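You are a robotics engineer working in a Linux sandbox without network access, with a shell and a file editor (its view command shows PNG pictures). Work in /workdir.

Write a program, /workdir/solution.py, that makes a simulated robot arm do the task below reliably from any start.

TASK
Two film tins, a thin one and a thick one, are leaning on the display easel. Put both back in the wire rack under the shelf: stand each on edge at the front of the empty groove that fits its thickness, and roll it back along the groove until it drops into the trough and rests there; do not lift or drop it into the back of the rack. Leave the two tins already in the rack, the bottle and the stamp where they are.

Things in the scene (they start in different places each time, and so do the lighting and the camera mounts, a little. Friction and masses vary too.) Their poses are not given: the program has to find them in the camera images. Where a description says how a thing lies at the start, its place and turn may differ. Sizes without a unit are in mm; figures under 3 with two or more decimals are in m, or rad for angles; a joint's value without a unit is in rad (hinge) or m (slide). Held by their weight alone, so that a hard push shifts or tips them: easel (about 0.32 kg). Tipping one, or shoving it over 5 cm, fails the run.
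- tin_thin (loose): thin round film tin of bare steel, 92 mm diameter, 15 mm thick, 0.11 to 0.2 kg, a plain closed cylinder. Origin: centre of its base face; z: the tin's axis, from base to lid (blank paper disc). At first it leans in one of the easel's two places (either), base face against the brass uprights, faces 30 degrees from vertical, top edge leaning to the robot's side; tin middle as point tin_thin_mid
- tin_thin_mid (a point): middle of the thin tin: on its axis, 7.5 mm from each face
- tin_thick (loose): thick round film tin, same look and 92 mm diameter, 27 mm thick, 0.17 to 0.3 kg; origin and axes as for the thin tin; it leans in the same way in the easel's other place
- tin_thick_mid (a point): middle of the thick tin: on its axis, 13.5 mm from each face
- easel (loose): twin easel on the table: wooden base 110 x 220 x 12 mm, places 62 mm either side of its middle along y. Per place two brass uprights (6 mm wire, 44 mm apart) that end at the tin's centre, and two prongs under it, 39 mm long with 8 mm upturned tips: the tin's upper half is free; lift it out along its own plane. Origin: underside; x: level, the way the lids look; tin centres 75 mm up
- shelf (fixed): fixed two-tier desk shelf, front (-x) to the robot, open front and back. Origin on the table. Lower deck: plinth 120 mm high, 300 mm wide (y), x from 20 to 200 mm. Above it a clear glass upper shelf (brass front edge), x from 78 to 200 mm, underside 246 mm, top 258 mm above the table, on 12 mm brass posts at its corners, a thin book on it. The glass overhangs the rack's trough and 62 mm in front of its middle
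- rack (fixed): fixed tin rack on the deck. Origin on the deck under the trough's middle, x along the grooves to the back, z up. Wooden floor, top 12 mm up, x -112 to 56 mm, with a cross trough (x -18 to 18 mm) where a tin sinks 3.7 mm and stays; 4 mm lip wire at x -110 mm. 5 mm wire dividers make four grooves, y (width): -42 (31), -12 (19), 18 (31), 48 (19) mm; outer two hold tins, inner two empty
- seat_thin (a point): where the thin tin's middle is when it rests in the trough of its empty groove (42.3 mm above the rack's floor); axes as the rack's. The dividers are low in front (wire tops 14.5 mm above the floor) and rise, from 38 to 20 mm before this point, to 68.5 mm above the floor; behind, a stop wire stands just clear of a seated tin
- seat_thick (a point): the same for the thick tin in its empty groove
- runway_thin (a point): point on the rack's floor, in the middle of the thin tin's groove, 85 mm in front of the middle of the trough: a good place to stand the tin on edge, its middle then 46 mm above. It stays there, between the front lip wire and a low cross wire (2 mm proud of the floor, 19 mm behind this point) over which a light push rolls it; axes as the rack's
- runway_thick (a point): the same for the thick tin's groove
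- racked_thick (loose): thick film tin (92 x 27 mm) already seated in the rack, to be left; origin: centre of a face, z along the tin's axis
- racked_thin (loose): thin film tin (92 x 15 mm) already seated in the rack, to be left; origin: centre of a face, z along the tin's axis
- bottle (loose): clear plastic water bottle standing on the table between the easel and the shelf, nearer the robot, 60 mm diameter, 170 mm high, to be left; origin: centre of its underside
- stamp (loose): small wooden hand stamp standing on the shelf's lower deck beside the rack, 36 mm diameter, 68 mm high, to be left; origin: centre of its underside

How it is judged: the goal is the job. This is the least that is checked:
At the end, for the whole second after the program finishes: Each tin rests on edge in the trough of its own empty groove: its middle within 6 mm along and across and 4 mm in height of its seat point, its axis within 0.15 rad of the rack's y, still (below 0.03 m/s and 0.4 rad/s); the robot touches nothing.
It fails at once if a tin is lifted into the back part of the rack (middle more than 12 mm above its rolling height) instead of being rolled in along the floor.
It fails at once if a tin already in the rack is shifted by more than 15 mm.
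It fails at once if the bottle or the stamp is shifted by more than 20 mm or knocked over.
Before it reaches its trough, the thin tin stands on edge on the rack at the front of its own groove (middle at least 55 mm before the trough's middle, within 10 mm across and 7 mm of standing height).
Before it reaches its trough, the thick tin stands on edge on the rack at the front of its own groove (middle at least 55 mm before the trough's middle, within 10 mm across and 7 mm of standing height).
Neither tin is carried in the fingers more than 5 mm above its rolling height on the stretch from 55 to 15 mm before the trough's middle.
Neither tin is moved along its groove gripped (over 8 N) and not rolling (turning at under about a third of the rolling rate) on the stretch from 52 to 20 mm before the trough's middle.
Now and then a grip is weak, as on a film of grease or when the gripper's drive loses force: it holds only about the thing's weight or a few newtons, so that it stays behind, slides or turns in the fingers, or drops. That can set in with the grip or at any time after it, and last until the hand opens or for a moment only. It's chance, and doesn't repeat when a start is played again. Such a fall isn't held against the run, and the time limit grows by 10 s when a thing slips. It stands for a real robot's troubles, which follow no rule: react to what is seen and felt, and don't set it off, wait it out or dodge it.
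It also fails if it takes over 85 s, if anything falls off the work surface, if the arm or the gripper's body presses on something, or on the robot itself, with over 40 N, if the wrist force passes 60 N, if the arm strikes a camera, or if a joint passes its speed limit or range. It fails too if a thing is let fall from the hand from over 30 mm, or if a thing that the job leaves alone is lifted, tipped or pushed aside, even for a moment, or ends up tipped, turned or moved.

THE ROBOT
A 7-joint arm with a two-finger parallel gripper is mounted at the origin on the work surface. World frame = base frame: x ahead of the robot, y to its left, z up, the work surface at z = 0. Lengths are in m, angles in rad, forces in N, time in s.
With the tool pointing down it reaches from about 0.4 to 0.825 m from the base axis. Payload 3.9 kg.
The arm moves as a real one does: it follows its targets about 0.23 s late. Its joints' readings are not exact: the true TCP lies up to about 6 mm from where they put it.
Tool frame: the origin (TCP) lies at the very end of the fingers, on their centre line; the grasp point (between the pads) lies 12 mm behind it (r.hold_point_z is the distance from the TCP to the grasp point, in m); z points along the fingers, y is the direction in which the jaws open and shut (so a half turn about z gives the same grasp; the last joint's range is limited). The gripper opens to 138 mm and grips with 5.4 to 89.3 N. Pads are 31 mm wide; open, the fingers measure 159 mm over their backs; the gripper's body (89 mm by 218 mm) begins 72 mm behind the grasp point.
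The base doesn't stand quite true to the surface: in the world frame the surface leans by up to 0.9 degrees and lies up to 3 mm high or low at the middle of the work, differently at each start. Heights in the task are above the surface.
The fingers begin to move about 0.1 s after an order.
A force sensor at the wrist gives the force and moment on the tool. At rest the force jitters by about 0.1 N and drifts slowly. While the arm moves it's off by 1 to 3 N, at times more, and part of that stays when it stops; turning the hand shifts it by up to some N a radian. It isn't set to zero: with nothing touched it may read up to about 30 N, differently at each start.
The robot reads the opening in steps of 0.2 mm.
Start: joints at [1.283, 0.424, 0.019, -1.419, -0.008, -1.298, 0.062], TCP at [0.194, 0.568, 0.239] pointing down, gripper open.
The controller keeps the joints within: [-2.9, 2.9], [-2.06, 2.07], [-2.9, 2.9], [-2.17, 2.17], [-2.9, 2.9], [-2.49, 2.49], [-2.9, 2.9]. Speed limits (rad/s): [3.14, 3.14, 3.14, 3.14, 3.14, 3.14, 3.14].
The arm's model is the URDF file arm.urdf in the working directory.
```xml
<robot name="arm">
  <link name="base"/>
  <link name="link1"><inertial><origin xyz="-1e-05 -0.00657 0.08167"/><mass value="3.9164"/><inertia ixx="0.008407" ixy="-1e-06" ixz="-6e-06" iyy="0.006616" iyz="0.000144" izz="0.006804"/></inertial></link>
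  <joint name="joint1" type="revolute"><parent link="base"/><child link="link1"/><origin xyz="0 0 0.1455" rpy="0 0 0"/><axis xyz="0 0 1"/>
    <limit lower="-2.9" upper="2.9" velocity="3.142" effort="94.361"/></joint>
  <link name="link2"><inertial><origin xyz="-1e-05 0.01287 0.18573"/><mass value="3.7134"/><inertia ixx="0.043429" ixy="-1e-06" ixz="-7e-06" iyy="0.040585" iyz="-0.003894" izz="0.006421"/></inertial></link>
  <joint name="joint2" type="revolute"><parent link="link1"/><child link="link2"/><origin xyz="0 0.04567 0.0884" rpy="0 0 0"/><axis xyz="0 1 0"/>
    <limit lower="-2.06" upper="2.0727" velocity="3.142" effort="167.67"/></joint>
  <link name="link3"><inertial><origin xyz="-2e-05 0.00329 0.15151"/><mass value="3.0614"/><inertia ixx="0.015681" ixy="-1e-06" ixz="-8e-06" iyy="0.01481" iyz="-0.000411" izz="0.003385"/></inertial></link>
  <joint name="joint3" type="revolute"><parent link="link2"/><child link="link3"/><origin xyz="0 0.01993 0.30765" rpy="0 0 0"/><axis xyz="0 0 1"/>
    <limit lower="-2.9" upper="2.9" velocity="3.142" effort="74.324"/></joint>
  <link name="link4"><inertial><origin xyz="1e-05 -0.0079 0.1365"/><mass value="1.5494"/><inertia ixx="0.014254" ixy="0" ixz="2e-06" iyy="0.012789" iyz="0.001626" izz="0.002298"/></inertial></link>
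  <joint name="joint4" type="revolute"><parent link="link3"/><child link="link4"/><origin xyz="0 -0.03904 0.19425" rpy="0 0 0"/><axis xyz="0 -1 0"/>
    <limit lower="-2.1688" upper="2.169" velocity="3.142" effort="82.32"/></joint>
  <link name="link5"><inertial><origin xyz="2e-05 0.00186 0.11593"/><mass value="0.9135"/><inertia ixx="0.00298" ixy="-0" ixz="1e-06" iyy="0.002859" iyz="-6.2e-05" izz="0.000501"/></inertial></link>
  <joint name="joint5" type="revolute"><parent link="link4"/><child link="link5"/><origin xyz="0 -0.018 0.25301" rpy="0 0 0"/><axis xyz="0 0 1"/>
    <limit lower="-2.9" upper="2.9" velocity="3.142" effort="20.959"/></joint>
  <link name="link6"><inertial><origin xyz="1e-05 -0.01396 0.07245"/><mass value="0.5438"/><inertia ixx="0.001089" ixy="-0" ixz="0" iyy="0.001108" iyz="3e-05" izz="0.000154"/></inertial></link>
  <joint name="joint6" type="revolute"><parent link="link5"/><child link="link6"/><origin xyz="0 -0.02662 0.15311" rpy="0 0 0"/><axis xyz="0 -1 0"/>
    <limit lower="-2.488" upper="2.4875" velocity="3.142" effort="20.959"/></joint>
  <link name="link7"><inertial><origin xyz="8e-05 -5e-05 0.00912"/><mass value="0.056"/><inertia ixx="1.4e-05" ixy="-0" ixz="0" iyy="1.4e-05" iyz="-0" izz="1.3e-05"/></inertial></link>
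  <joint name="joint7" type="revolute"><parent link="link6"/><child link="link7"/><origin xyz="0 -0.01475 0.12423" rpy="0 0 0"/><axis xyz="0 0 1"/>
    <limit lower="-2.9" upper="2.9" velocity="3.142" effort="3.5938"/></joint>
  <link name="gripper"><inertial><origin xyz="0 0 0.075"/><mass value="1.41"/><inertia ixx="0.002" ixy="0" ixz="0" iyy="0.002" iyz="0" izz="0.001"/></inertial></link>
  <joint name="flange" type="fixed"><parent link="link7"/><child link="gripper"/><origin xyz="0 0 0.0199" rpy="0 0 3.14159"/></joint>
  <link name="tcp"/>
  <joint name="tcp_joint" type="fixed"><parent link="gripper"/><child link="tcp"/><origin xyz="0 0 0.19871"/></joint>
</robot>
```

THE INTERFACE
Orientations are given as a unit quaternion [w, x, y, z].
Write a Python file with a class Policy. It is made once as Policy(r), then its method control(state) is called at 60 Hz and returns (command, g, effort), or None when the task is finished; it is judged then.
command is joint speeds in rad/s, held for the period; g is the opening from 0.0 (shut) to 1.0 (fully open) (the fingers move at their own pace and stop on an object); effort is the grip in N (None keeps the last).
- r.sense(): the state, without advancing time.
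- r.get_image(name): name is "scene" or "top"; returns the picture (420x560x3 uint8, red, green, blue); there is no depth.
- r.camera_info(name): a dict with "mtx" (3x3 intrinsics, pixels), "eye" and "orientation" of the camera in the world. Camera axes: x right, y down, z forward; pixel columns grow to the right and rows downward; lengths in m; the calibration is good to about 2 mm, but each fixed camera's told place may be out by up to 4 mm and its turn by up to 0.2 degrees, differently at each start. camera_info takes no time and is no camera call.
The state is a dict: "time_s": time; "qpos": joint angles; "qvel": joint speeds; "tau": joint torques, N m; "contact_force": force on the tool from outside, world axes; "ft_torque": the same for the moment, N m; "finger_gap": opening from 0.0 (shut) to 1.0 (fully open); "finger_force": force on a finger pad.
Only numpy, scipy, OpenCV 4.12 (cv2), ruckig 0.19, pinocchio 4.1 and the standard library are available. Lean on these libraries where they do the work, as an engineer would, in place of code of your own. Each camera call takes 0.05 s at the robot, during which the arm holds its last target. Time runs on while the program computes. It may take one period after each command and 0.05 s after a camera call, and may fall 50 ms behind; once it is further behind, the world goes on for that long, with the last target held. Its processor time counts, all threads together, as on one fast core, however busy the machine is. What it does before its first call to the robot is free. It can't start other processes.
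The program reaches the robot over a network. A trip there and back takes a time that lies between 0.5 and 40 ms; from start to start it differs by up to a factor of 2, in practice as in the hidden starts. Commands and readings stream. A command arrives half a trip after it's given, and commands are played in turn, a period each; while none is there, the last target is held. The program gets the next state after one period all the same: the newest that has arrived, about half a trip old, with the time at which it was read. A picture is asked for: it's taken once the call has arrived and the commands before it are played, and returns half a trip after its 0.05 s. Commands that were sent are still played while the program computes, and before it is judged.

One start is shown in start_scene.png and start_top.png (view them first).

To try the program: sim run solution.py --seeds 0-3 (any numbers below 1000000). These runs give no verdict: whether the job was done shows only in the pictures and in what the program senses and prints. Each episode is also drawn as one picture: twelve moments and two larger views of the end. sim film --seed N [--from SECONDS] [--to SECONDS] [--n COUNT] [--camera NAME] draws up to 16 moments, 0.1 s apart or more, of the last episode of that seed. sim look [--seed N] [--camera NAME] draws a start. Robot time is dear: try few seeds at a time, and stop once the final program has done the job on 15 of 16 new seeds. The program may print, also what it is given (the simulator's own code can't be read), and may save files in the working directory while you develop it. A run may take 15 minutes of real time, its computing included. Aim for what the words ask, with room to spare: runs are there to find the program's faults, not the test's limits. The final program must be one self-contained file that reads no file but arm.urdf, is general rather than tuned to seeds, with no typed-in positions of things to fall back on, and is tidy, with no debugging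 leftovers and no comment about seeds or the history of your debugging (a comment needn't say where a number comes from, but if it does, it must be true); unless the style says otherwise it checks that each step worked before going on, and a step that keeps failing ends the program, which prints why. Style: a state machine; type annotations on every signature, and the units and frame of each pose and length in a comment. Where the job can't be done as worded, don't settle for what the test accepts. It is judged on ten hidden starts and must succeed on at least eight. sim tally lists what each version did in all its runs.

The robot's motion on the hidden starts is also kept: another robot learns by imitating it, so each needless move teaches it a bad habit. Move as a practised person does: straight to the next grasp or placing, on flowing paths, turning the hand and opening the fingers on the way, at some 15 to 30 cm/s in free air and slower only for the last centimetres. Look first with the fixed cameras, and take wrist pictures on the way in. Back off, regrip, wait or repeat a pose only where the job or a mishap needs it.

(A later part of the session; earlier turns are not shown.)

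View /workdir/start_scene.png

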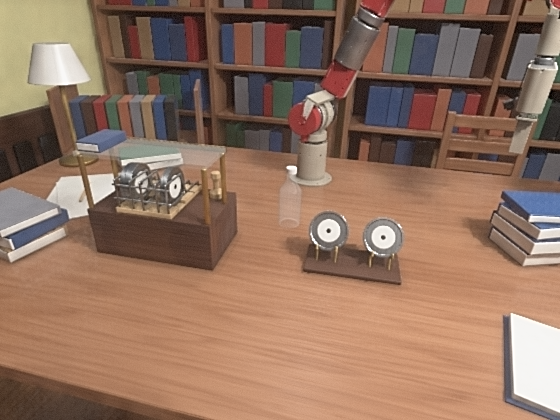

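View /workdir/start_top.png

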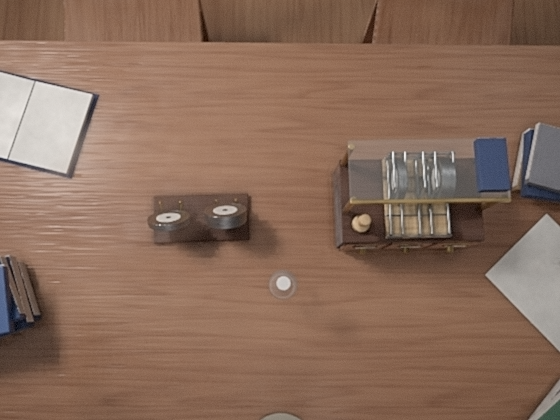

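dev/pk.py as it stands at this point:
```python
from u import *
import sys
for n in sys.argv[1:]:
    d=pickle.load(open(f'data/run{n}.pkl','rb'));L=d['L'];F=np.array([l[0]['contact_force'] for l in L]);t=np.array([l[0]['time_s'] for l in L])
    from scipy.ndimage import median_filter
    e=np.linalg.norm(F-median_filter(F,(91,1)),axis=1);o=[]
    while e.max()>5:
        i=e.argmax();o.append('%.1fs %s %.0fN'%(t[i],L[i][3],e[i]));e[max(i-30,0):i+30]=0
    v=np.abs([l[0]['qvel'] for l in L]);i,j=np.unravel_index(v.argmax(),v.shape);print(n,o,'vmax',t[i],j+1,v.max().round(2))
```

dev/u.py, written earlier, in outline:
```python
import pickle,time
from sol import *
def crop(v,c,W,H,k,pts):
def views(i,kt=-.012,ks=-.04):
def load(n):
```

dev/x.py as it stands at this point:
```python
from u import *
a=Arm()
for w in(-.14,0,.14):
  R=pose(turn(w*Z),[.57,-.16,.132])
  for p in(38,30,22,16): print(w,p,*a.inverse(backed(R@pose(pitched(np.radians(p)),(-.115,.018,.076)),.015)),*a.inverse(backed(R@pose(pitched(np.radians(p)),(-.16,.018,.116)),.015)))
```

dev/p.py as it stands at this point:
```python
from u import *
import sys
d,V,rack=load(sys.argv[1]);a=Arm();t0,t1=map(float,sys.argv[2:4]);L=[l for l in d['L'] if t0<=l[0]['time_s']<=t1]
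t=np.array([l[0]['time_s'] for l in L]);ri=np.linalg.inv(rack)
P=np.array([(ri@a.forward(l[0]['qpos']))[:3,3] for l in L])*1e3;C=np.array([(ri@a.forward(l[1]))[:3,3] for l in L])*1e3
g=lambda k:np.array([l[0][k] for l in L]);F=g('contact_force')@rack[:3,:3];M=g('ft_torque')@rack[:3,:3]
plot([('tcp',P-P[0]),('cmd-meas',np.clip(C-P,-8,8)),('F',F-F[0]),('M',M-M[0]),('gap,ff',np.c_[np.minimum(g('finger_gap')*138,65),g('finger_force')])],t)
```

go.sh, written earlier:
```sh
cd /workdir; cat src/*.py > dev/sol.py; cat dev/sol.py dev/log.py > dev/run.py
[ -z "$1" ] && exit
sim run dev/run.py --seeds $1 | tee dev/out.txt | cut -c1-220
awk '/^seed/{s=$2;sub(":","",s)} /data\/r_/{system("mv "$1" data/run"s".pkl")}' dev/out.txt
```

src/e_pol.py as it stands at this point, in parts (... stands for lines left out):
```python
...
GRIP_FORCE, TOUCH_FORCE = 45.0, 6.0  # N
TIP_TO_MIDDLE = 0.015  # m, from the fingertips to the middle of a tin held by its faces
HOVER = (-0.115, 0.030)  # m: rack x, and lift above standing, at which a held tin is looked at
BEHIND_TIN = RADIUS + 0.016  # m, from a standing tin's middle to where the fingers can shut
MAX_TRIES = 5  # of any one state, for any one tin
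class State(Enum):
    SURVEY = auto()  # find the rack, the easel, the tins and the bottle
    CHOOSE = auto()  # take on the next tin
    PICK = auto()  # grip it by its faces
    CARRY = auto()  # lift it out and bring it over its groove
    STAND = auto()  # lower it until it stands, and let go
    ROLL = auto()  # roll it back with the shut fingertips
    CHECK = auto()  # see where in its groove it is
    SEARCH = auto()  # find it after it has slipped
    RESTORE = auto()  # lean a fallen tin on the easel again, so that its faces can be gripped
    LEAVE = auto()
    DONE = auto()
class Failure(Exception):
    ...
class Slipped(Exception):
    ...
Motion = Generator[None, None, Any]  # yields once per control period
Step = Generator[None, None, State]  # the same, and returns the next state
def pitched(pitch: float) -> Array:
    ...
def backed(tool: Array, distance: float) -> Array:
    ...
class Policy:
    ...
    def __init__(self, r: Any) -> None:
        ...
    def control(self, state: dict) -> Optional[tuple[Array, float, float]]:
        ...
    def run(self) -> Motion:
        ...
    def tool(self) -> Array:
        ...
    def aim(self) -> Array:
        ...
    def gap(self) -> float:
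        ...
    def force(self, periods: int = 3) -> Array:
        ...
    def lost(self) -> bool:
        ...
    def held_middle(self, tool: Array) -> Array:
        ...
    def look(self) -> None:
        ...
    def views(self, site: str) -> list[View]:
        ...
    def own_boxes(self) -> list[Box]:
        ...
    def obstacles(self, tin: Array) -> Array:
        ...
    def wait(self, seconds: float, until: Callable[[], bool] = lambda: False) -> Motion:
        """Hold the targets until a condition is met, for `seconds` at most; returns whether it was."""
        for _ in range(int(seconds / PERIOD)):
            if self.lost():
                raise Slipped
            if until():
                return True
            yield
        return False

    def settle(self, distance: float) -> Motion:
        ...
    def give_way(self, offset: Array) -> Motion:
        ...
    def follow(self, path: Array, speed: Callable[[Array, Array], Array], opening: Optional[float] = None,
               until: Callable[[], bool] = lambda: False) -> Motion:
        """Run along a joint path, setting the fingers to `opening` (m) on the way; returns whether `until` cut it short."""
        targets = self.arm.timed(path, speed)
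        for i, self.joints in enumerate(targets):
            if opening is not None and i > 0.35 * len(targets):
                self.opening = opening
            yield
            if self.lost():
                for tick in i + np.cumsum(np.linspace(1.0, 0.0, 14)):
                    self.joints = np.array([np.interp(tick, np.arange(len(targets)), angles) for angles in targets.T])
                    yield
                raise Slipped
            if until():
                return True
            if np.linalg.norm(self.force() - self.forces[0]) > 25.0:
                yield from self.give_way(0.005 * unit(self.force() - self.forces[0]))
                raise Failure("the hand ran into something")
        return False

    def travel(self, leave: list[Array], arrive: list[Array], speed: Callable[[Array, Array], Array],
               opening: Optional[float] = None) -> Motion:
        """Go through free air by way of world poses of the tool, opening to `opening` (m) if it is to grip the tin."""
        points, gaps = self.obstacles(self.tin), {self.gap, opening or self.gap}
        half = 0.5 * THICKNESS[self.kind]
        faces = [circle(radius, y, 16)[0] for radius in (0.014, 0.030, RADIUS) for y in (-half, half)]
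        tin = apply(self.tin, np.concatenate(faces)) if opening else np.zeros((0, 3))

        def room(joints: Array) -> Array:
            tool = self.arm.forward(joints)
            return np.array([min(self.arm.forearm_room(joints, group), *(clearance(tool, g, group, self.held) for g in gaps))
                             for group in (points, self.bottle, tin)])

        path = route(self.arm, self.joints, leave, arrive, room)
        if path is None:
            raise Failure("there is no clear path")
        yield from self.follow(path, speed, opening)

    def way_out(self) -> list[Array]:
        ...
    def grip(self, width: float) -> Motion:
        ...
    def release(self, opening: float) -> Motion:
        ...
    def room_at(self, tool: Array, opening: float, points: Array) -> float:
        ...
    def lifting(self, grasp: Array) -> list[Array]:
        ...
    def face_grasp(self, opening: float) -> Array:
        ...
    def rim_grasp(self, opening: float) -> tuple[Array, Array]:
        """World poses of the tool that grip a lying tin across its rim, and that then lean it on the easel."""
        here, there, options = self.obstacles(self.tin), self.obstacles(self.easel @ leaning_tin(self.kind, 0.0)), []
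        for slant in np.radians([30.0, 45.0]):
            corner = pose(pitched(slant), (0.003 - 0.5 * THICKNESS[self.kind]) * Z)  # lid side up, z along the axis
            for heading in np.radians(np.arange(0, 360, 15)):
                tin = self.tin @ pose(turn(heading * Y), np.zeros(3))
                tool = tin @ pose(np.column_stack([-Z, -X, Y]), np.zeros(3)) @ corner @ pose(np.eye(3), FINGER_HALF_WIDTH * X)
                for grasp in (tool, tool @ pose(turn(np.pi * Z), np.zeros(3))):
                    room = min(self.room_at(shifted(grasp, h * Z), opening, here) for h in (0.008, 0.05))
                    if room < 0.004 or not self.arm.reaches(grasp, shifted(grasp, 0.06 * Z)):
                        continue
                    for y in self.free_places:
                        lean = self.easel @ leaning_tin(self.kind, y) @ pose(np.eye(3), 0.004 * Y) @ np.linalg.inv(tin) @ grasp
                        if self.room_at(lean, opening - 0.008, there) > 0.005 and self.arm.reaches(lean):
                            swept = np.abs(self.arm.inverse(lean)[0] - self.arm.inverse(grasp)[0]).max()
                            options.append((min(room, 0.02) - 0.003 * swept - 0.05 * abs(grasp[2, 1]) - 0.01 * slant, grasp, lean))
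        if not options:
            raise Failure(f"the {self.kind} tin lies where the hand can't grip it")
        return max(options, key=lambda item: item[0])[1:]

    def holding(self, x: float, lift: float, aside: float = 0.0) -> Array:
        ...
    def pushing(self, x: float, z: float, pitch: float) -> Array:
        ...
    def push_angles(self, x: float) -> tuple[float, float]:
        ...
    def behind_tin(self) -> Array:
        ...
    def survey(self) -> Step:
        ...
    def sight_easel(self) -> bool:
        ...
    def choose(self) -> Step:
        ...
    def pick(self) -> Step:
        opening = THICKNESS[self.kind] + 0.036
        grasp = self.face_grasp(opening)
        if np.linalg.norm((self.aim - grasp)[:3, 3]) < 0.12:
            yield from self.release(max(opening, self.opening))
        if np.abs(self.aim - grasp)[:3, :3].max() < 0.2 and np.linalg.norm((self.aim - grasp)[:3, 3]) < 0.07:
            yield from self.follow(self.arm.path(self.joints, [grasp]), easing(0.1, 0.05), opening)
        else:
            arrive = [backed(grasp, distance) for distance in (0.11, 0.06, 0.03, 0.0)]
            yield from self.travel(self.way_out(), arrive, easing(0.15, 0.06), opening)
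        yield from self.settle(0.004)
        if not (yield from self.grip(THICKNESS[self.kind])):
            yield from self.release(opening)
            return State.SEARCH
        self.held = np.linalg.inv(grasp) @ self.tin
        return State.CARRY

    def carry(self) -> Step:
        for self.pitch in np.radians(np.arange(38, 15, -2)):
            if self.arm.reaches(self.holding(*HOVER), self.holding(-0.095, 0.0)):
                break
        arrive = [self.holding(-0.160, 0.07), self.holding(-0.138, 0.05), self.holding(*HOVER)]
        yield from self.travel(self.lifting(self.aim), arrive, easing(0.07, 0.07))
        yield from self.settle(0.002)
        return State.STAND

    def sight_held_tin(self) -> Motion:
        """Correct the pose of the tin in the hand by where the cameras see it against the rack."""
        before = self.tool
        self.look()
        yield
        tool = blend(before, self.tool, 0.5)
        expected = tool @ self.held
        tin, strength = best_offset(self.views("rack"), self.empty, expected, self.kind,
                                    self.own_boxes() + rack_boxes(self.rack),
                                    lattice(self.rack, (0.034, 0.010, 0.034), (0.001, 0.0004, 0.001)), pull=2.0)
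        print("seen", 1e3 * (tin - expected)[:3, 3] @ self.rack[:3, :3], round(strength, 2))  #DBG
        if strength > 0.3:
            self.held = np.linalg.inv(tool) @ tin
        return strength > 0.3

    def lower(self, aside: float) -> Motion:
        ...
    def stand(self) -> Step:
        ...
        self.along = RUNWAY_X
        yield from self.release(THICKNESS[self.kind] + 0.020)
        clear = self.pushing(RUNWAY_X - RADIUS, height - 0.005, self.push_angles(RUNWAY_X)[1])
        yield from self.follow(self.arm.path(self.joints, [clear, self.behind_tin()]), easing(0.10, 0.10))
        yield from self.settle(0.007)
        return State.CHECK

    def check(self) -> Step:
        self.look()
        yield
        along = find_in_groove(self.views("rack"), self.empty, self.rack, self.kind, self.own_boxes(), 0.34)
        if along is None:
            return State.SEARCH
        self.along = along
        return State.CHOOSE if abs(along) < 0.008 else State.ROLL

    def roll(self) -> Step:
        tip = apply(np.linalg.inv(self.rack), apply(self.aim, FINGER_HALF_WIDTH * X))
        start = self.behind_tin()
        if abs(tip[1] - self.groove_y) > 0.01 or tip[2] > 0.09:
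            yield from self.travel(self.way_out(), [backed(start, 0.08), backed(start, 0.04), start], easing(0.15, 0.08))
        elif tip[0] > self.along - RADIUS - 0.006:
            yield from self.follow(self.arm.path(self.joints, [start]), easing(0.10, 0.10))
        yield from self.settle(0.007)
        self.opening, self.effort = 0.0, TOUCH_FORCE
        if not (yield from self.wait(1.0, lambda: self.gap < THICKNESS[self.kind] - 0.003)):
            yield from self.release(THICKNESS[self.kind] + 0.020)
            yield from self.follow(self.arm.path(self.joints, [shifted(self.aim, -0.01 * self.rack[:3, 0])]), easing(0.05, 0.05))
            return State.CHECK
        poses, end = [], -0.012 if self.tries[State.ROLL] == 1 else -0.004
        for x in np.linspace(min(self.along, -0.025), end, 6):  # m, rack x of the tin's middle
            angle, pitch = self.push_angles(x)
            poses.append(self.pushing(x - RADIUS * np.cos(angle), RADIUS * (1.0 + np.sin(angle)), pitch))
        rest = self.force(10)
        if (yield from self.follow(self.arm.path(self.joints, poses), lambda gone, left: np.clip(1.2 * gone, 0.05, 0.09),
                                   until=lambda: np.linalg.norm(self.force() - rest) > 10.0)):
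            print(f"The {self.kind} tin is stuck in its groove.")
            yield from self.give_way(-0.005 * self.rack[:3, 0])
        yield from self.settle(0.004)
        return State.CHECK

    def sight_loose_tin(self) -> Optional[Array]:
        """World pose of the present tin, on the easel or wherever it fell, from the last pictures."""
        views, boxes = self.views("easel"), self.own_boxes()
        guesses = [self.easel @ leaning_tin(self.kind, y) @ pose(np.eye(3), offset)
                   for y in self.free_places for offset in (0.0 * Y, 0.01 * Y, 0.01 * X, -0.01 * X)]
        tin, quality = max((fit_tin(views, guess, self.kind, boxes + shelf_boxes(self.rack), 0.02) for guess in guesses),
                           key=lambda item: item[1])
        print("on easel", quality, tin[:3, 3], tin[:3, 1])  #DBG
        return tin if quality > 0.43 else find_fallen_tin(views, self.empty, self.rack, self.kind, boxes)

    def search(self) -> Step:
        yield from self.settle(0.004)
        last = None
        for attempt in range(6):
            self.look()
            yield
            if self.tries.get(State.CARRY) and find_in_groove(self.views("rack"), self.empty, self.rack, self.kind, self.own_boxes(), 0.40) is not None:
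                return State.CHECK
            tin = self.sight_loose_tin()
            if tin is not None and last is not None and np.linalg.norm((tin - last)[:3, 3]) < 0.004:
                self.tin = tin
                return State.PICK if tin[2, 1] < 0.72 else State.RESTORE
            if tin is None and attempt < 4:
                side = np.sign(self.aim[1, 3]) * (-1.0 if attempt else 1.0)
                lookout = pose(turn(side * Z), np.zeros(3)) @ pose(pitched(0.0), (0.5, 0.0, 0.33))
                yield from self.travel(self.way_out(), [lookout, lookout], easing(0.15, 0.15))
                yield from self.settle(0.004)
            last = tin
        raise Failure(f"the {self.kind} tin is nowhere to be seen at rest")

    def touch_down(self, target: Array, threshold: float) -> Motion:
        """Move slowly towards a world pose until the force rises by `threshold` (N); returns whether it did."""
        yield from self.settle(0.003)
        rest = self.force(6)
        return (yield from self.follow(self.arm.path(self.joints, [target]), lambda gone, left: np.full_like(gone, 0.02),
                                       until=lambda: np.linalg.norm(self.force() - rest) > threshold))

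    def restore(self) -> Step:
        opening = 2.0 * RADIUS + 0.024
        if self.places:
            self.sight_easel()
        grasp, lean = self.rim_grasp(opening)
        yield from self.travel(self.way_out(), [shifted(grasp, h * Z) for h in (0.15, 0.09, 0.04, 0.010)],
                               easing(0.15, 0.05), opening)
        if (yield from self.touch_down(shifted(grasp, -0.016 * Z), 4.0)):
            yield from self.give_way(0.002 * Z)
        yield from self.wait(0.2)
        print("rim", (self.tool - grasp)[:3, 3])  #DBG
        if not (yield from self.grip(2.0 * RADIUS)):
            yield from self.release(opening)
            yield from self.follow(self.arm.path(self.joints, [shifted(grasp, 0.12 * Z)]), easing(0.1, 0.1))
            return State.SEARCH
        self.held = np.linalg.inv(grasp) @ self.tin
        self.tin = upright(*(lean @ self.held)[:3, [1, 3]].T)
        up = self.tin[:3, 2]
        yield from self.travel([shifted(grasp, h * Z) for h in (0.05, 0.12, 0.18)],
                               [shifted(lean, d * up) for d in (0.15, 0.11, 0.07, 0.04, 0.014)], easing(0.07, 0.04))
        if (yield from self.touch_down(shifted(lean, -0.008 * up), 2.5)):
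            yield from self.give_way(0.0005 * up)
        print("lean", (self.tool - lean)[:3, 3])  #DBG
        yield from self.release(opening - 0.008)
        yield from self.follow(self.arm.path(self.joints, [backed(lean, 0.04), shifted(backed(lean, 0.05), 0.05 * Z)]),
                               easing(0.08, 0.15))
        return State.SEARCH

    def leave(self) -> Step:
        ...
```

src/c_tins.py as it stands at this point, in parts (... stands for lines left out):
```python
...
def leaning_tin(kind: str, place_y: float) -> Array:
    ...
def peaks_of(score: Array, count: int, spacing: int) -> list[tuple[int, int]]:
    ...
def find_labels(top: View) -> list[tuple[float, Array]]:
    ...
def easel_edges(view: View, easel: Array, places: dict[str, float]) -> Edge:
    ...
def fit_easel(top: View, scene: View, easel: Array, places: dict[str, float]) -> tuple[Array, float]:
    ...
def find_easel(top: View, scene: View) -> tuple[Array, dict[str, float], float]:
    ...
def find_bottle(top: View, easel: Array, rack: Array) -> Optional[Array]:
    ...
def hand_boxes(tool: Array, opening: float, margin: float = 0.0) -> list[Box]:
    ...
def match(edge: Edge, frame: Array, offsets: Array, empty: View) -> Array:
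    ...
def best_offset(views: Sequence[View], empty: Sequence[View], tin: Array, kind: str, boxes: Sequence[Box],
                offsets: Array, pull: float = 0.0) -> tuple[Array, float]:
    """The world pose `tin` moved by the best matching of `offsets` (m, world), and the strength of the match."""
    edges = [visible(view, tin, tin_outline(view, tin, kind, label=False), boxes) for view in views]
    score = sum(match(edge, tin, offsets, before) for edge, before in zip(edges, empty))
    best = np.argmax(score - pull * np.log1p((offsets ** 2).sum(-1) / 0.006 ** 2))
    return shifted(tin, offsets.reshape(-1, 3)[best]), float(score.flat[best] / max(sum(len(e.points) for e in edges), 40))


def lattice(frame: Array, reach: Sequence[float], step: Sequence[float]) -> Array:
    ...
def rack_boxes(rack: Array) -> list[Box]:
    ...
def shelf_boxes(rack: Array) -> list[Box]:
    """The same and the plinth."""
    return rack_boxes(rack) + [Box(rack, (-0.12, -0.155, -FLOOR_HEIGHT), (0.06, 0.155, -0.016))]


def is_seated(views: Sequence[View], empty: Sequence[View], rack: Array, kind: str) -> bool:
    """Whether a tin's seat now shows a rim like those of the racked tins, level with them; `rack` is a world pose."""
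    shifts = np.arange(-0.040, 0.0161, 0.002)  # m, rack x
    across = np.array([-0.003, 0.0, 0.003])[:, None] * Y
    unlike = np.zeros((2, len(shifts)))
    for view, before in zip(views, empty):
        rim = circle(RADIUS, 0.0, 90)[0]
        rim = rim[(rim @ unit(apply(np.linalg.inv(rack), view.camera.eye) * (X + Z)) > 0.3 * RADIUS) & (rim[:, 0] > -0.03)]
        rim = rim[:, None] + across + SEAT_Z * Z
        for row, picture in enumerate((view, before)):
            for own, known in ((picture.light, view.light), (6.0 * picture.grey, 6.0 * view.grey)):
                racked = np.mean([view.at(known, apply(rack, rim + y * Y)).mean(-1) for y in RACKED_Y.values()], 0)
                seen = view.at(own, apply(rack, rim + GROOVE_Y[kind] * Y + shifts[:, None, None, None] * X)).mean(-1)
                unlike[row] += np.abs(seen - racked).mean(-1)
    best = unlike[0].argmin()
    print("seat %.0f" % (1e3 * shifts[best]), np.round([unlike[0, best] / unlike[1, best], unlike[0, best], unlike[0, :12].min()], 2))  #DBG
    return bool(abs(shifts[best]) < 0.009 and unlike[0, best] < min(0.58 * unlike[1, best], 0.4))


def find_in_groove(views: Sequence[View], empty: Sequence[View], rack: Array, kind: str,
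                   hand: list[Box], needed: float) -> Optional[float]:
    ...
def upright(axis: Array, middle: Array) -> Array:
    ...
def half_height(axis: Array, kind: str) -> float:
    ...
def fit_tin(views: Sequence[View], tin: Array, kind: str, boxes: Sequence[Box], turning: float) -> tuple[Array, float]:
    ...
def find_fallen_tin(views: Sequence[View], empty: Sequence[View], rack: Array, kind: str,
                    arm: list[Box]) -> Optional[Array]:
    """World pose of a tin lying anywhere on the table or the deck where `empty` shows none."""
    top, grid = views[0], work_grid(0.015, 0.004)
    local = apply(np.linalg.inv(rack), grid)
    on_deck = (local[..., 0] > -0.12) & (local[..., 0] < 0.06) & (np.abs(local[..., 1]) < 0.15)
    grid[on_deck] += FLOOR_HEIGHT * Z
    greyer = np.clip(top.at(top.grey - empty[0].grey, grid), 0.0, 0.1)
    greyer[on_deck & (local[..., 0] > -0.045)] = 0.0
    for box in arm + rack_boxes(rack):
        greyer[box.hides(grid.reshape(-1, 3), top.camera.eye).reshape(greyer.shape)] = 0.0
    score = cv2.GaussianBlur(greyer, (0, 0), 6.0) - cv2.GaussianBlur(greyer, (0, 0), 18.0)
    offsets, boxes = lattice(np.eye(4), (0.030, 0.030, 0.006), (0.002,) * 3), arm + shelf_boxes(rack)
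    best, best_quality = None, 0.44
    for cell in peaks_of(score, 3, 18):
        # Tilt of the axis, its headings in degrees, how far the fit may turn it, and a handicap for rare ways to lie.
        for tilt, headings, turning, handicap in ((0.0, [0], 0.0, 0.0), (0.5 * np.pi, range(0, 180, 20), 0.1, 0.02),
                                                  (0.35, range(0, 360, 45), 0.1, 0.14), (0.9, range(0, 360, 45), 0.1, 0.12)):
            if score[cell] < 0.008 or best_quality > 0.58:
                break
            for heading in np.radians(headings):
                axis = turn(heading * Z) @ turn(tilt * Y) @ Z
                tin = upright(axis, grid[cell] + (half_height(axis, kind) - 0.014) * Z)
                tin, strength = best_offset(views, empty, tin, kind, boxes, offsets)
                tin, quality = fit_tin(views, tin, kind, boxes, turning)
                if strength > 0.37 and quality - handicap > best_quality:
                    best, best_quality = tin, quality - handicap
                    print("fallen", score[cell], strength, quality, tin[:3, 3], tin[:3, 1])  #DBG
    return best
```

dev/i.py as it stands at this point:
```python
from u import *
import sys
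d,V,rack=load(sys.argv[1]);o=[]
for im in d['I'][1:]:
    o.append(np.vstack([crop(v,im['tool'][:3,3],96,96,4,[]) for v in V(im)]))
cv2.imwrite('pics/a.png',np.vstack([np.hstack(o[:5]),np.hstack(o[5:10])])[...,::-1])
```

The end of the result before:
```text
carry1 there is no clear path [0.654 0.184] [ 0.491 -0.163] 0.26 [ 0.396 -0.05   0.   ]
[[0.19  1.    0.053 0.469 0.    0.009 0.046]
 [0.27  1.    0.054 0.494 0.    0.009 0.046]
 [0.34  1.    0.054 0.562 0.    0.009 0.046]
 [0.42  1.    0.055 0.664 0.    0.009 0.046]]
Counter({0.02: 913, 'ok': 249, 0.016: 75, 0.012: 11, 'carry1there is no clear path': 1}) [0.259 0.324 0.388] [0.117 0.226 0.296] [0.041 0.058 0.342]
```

```bash
cd /workdir; python3 - <<'E'
s=open('src/e_pol.py').read()
s=s.replace('''               opening: Optional[float] = None) -> Motion:
        """Go through''','''               opening: Optional[float] = None, until: Callable[[], bool] = lambda: False) -> Motion:
        """Go through''').replace("        yield from self.follow(path, speed, opening)\n","        return (yield from self.follow(path, speed, opening, until))\n")
s=s.replace("        yield from self.travel(self.lifting(self.aim), arrive, easing(0.07, 0.07))\n",'''
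        def lands_early() -> bool:
            """A tin that has slid down in the fingers meets the rack before the hand arrives."""
            return (np.linalg.norm((self.tool - arrive[-1])[:3, 3]) < 0.04
                    and np.linalg.norm(self.force() - self.force(30)) > 9.0)

        if (yield from self.travel(self.lifting(self.aim), arrive, easing(0.07, 0.07), until=lands_early)):
            yield from self.give_way(0.012 * Z)
''')
s=s.replace('''            yield from self.release(opening)
            return State.SEARCH
        self.held = np.linalg.inv(grasp) @ self.tin
        return State.CARRY''','''            yield from self.release(opening)
            return State.PICK if abs(self.held_gap - THICKNESS[self.kind]) < 0.003 else State.SEARCH
        self.held = np.linalg.inv(grasp) @ self.tin
        return State.CARRY''')
s=s.replace("            yield from self.follow(self.arm.path(self.joints, [start]), easing(0.10, 0.10))","            back = shifted(self.aim, (self.along - BEHIND_TIN - tip[0]) * self.rack[:3, 0])\n            yield from self.follow(self.arm.path(self.joints, [back, start]), easing(0.10, 0.10))")
s=s.replace('''            if self.tries.get(State.CARRY) and find_in_groove(self.views("rack"), self.empty, self.rack, self.kind, self.own_boxes(), 0.40) is not None:''','''            if State.CARRY in self.tries and self.sight_in_groove(0.40) is not None:''')
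s=s.replace('''find_in_groove(self.views("rack"), self.empty, self.rack, self.kind, self.own_boxes(), 0.34)''','self.sight_in_groove(0.34)')
s=s.replace("    def check(",'''    def sight_in_groove(self, needed: float) -> Optional[float]:
        """Where (m, rack x) the last pictures show the tin in its groove, if they do."""
        return find_in_groove(self.views("rack"), self.empty, self.rack, self.kind, self.own_boxes(), needed)

    def check(''')
s=s.replace('''        """Run along a joint path, setting the fingers to `opening` (m) on the way; returns whether `until` cut it short."""''','''        """Run along a joint path, opening to `opening` (m) on the way; returns whether `until` cut it short."""''')
s=s.replace('''            corner = pose(pitched(slant), (0.003 - 0.5 * THICKNESS[self.kind]) * Z)  # lid side up, z along the axis
''','''            # Tool pose in the tin frame: the fingertips' lowest edge is just above the tin's lower face.
            hold = pose(np.column_stack([-Z, -X, Y]) @ pitched(slant), (0.003 - 0.5 * THICKNESS[self.kind]) * Y)
            hold = hold @ pose(np.eye(3), FINGER_HALF_WIDTH * X)
''').replace('''                tool = tin @ pose(np.column_stack([-Z, -X, Y]), np.zeros(3)) @ corner @ pose(np.eye(3), FINGER_HALF_WIDTH * X)
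                for grasp in (tool, tool @ pose''','''                for grasp in (tin @ hold, tin @ hold @ pose''')
s=s.replace('''                        lean = self.easel @ leaning_tin(self.kind, y) @ pose(np.eye(3), 0.004 * Y) @ np.linalg.inv(tin) @ grasp
''','''                        place = self.easel @ leaning_tin(self.kind, y) @ pose(np.eye(3), 0.004 * Y)
                        lean = place @ np.linalg.inv(tin) @ grasp
''').replace('''                            options.append((min(room, 0.02) - 0.003 * swept - 0.05 * abs(grasp[2, 1]) - 0.01 * slant, grasp, lean))''','''                            merit = min(room, 0.02) - 0.003 * swept - 0.05 * abs(grasp[2, 1]) - 0.01 * slant
                            options.append((merit, grasp, lean))''')
s=s.replace('''        views, boxes = self.views("easel"), self.own_boxes()
''','''        views, arm = self.views("easel"), self.own_boxes()
        boxes = arm + shelf_boxes(self.rack)
''').replace("boxes + shelf_boxes(self.rack), 0.02)","boxes, 0.02)").replace("self.rack, self.kind, boxes)","self.rack, self.kind, arm)")
s=s.replace('''        if (yield from self.follow(self.arm.path(self.joints, poses), lambda gone, left: np.clip(1.2 * gone, 0.05, 0.09),
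''','''        if (yield from self.follow(self.arm.path(self.joints, poses),
                                   lambda gone, left: np.clip(1.2 * gone, 0.05, 0.09),
''').replace('''[target]), lambda gone, left: np.full_like(gone, 0.02),
''','''[target]),
                                       lambda gone, left: np.full_like(gone, 0.02),
''')
open('src/e_pol.py','w').write(s)
c=open('src/c_tins.py').read()
c=c.replace('"""The same and the plinth."""','"""What hides things round the shelf: its plinth and the boxes of the rack (a world pose)."""')
c=c.replace('''    return shifted(tin, offsets.reshape(-1, 3)[best]), float(score.flat[best] / max(sum(len(e.points) for e in edges), 40))''','''    count = max(sum(len(edge.points) for edge in edges), 40)
    return shifted(tin, offsets.reshape(-1, 3)[best]), float(score.flat[best] / count)''').replace('''and the strength of the match."""
    edges = [vis''','''and the strength of the match.

    `pull` favours small offsets.
    """
    edges = [vis''')
open('src/c_tins.py','w').write(c)
E
sh dev/go.sh; grep -v '#DBG' dev/sol.py > solution.py; wc -l solution.py; awk 'length>120{print NR": "$0}' solution.py; grep -n 'print(\|seed\|DBG' solution.py
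python3 - <<'E'
import ast,re
src=open('/workdir/solution.py').read();t=ast.parse(src)
for n in ast.walk(t):
    if isinstance(n,ast.FunctionDef):
        if n.returns is None or any(a.annotation is None and a.arg!='self' for a in n.args.args): print('ann',n.name)
        if len(re.findall(r'\b'+n.name+r'\b',src))<2: print('unused',n.name)
for w in set(re.findall(r'\b[A-Z_]{4,}\b',src)):
    if len(re.findall(r'\b'+w+r'\b',src))<2: print('unused',w)
E
echo 'DROP={314856:44};BIAS=0.0' > dev/f1.py; sh dev/go.sh 2-2 "dev/fault.py dev/f1.py" | grep -v 'groove \[\|seat '; sh dev/go.sh 13-15 | grep -v 'groove \['; python3 dev/pk.py 2 13 14 15
```

```text
1324 solution.py
333:     cross_wire = [line((-0.066, y - 0.005, 0.001), (-0.066, y + 0.005, 0.001), 4) for y in (-0.042, -0.012, 0.018, 0.048)]
519:         rim = rim[(rim @ unit(apply(np.linalg.inv(rack), view.camera.eye) * (X + Z)) > 0.3 * RADIUS) & (rim[:, 0] > -0.03)]
584:                                                   (0.35, range(0, 360, 45), 0.1, 0.14), (0.9, range(0, 360, 45), 0.1, 0.12)):
950:             return np.array([min(self.arm.forearm_room(joints, group), *(clearance(tool, g, group, self.held) for g in gaps))
1045:         return self.rack @ pose(pitched(pitch), (x - self.lead, self.groove_y, z)) @ pose(np.eye(3), -FINGER_HALF_WIDTH * X)
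1234:             yield from self.travel(self.way_out(), [backed(start, 0.08), backed(start, 0.04), start], easing(0.15, 0.08))
1242:             yield from self.follow(self.arm.path(self.joints, [shifted(self.aim, -0.01 * self.rack[:3, 0])]), easing(0.05, 0.05))
1322:         yield from self.follow(self.arm.path(self.joints, self.way_out() or [backed(self.aim, 0.02)]), easing(0.15, 0.15))
845:                print(f"The {self.kind} tin slipped from the fingers in {self.state.name}.")
848:                print(f"Stopped in {self.state.name}: {failure}.")
975:            print(f"No firm grip on the {self.kind} tin: {1e3 * self.gap:.0f} mm, {self.now['finger_force']:.0f} N.")
1073:            print(f"No clear sight of the {'rack' if rack_quality < easel_quality else 'easel'}.")
1077:            print("No clear sight of the bottle.")
1252:            print(f"The {self.kind} tin is stuck in its groove.")
1323:        print("Both tins rest in the trough.")
unused WARP_INVERSE_MAP
unused BORDER_REPLICATE
unused LOCAL_WORLD_ALIGNED
seed 2: ran (45.9 s, 2.75 s of it while the program computed)
  : {'wrist_N': 11.81, 'joint_speed': 0.54}
  printed:
    survey 0.69 0.69 [0.6428 0.1735 0.1324] [ 0.5337 -0.1676  0.0005] [ 0.398 -0.024  0.17 ]
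    swing 0.0 0.05
    route (0.02, 0.03, 0.012) 0.258 0.266
    route (0.02, 0.03, 0.012) 0.214 0.248
    The thin tin slipped from the fingers in CARRY.
    6.2 SEARCH
    on easel 0.29621736572397833 [ 0.5093 -0.2421  0.0819] [ 0.8491 -0.1578  0.5042]
    fallen 0.061319187 0.494704008102417 0.5613604817723578 [ 0.392  -0.2005  0.0051] [0. 0. 1.]
    on easel 0.2763790422868799 [ 0.51   -0.2423  0.0824] [ 0.8512 -0.156   0.501 ]
    fallen 0.06208966 0.48387619853019714 0.566086978774143 [ 0.392  -0.2004  0.0051] [0. 0. 1.]
    easel 0.6642143630198333 0.0 0.0
    route (0.02, 0.03, 0.012) 0.158 0.214
    7.8 RESTORE
    rim [-0.0003  0.     -0.0069]
    route (0.016, 0.025, 0.012) 0.188 0.194
    lean [-0.0035 -0.0006  0.0044]
    19.2 SEARCH
    on easel 0.481325729451648 [ 0.5117 -0.228   0.0719] [ 0.8468 -0.1704  0.5038]
    on easel 0.48007385623124343 [ 0.5164 -0.2247  0.0748] [ 0.8474 -0.1578  0.5069]
    on easel 0.4987178932825689 [ 0.5163 -0.225   0.0746] [ 0.8467 -0.1609  0.5072]
    swing 0.0 0.05
    route (0.02, 0.03, 0.012) 0.16 0.174
    route (0.02, 0.03, 0.012) 0.213 0.248
    seen [ 2. -0.  3.] 0.53
    touch [ 2.1865  0.8054 -2.6318] [-0.9077 -0.1094  3.1566]
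    easel 0.679169596571085 0.0 0.0
    swing 29.999999999999996 0.028253339418397423
    route (0.02, 0.03, 0.012) 0.276 0.255
    route (0.016, 0.025, 0.012) 0.319 0.293
    seen [ 2.  -0.8  2. ] 0.54
    touch [ 1.5026  0.8206 -1.773 ] [-1.1491 -0.5841  3.8606]
    Both tins rest in the trough.
1 run
seed 13: ran (27.95 s, 0.75 s of it while the program computed)
  : {'wrist_N': 4.68, 'joint_speed': 0.46}
  printed:
    survey 0.73 0.60 [ 0.5639 -0.1913  0.131 ] [0.5277 0.257  0.0018] [0.442 0.034 0.17 ]
    swing 0.0 0.05
    route (0.02, 0.03, 0.012) 0.185 0.239
    route (0.02, 0.03, 0.012) 0.365 0.351
    seen [-1.  2.  4.] 0.44
    touch [-1.1862 -0.3255  0.911 ] [-0.7421  0.4683  3.0402]
    seat 2 [0.29 0.22 0.61]
    easel 0.6113533657923933 0.0 0.0
    swing 0.0 0.05
    route (0.016, 0.025, 0.012) 0.313 0.286
    route (0.02, 0.03, 0.012) 0.343 0.326
    seen [-6.   0.8  3. ] 0.41
    touch [-1.2278 -1.0263  0.2773] [-0.5935  0.0936  3.0795]
    seat 0 [0.17 0.19 0.61]
    Both tins rest in the trough.
seed 14: ran (26.62 s, 0.57 s of it while the program computed)
  : {'wrist_N': 4.73, 'joint_speed': 0.46}
  printed:
    survey 0.70 0.66 [ 0.6599 -0.2176  0.1324] [0.4866 0.1739 0.0011] [ 0.388 -0.008  0.17 ]
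    swing -14.999999999999998 0.05
    route (0.02, 0.03, 0.012) 0.182 0.239
    route (0.02, 0.03, 0.012) 0.291 0.272
    seen [-2.   1.2 -1. ] 0.42
    touch [-0.8106 -0.2501  0.5497] [-0.1235  0.1614  3.1455]
    seat 0 [0.14 0.08 0.47]
    easel 0.6492546900417586 0.0 0.0
    swing -40.0 0.05
    route (0.02, 0.03, 0.012) 0.292 0.259
    route (0.02, 0.03, 0.012) 0.319 0.288
    seen [ 0.   2.4 -1. ] 0.37
    touch [-0.8941  0.0306  0.8079] [-1.0563  0.9533  3.5551]
    seat 0 [0.14 0.11 0.46]
    Both tins rest in the trough.
seed 15: ran (28.32 s, 0.57 s of it while the program computed)
  : {'wrist_N': 7.8, 'joint_speed': 0.47}
  printed:
    survey 0.74 0.69 [0.6532 0.2026 0.1305] [ 0.5049 -0.1856 -0.0021] [ 0.41  -0.012  0.17 ]
    swing 0.0 0.05
    route (0.02, 0.03, 0.012) 0.231 0.239
    route (0.02, 0.03, 0.012) 0.286 0.274
    seen [-3. -0. -1.] 0.48
    touch [ 2.7521  0.2926 -3.282 ] [-1.8479 -0.7171  3.4869]
    seat 0 [0.18 0.19 0.79]
    easel 0.7108005797745306 0.0 0.0
    swing 14.999999999999998 0.039345904604427495
    route (0.02, 0.03, 0.012) 0.257 0.244
    route (0.02, 0.03, 0.012) 0.291 0.276
    seen [ 1. -0. -2.] 0.49
    touch [ 3.6202  0.6017 -4.9816] [-0.3755 -0.663   3.7485]
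    seen [-1.   1.6 -7. ] 0.74
    seat 0 [0.13 0.15 0.75]
    Both tins rest in the trough.
3 run
2 ['28.0s STAND 12N', '12.4s RESTORE 11N', '32.4s PICK 7N', '3.8s PICK 7N', '40.1s STAND 6N'] vmax 3.7917 5 1.52
13 ['16.7s PICK 9N', '19.2s CARRY 6N', '9.1s STAND 6N', '6.0s CARRY 5N'] vmax 19.1833 1 1.45
14 ['15.9s PICK 9N', '3.5s CARRY 7N', '8.8s STAND 6N', '20.9s STAND 5N'] vmax 17.4 1 1.43
15 ['10.2s STAND 10N', '14.6s PICK 7N', '22.3s STAND 6N', '17.8s CARRY 5N', '27.0s LEAVE 5N'] vmax 18.525 5 1.44
```

```bash
cd /workdir; python3 - <<'E'
def rep(f,*prs):
    s=open(f).read()
    for a,b in prs:
        assert a in s,a;s=s.replace(a,b)
    open(f,'w').write(s)
rep('src/b_vis.py',(" for y in (-0.042, -0.012, 0.018, 0.048)]","\n                  for y in (*GROOVE_Y.values(), *RACKED_Y.values())]"))
rep('src/c_tins.py',("        rim = circle(RADIUS, 0.0, 90)[0]\n        rim = rim[(rim @ unit(apply(np.linalg.inv(rack), view.camera.eye) * (X + Z))","        rim, eye = circle(RADIUS, 0.0, 90)[0], apply(np.linalg.inv(rack), view.camera.eye)\n        rim = rim[(rim @ unit(eye * (X + Z))"),
('''        # Tilt of the axis, its headings in degrees, how far the fit may turn it, and a handicap for rare ways to lie.
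        for tilt, headings, turning, handicap in ((0.0, [0], 0.0, 0.0), (0.5 * np.pi, range(0, 180, 20), 0.1, 0.02),
                                                  (0.35, range(0, 360, 45), 0.1, 0.14), (0.9, range(0, 360, 45), 0.1, 0.12)):
''','''        for tilt, headings, turning, handicap in ways_to_lie:
'''),("    best, best_quality = None, 0.44\n",'''    # Tilt of the axis (rad), its headings (degrees), how far the fit may turn it (rad), handicap if rare.
    ways_to_lie = ((0.0, [0], 0.0, 0.0), (0.5 * np.pi, range(0, 180, 20), 0.1, 0.02),
                   (0.35, range(0, 360, 45), 0.1, 0.14), (0.9, range(0, 360, 45), 0.1, 0.12))
    best, best_quality = None, 0.44
'''))
rep('src/e_pol.py',("group), *(clearance","group),\n                                 *(clearance"),
("        return self.rack @ pose(pitched(pitch), (x - self.lead, self.groove_y, z)) @","        edge = self.rack @ pose(pitched(pitch), (x - self.lead, self.groove_y, z))\n        return edge @"),
("[backed(start, 0.08), backed(start, 0.04), start]","[backed(start, d) for d in (0.08, 0.04, 0.0)]"),
("            yield from self.follow(self.arm.path(self.joints, [shifted(self.aim, -0.01 * self.rack[:3, 0])])","            back = shifted(self.aim, -0.01 * self.rack[:3, 0])\n            yield from self.follow(self.arm.path(self.joints, [back])"),
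("        yield from self.follow(self.arm.path(self.joints, self.way_out() or [backed(self.aim, 0.02)])","        poses = self.way_out() or [backed(self.aim, 0.02)]\n        yield from self.follow(self.arm.path(self.joints, poses)"),
("        if strength > 0.3:\n            self.held = np.linalg.inv(tool) @ tin\n        return strength > 0.3","        seen = strength > 0.27\n        if seen:\n            self.held = np.linalg.inv(tool) @ tin\n        return seen"),
("            if self.lost():\n                for tick","            if self.lost():  # brake along the path\n                for tick"))
E
sh dev/go.sh; cat > dev/x.py <<'E'
from u import *
d,V,rack=load(15);o=[];print(np.degrees(pin.log3(rack[:3,:3])),[v.camera.shift for v in V(d['I'][0])])
for im in d['I'][1:]:
    if im['state']=='STAND': T=im['tool']@im['held']
    elif len(o) in(1,4): T=rack@pose(np.eye(3),[-.085,GROOVE_Y[im['kind']],.046])
    else: continue
    o.append(np.vstack([crop(v,T[:3,3],60,70,6,apply(T,tin_outline(v,T,im['kind'])[0][::2])) for v in V(im)]))
cv2.imwrite('pics/a.png',np.hstack(o[:5])[...,::-1])
E
python3 dev/x.py; python3 dev/p.py 15 17 27
```

View /workdir/pics/a.png

```text
[ 0.4288  0.1228 -6.3847] [array([-0.9478, -0.8105]), array([-0.6172,  0.2683])]
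```

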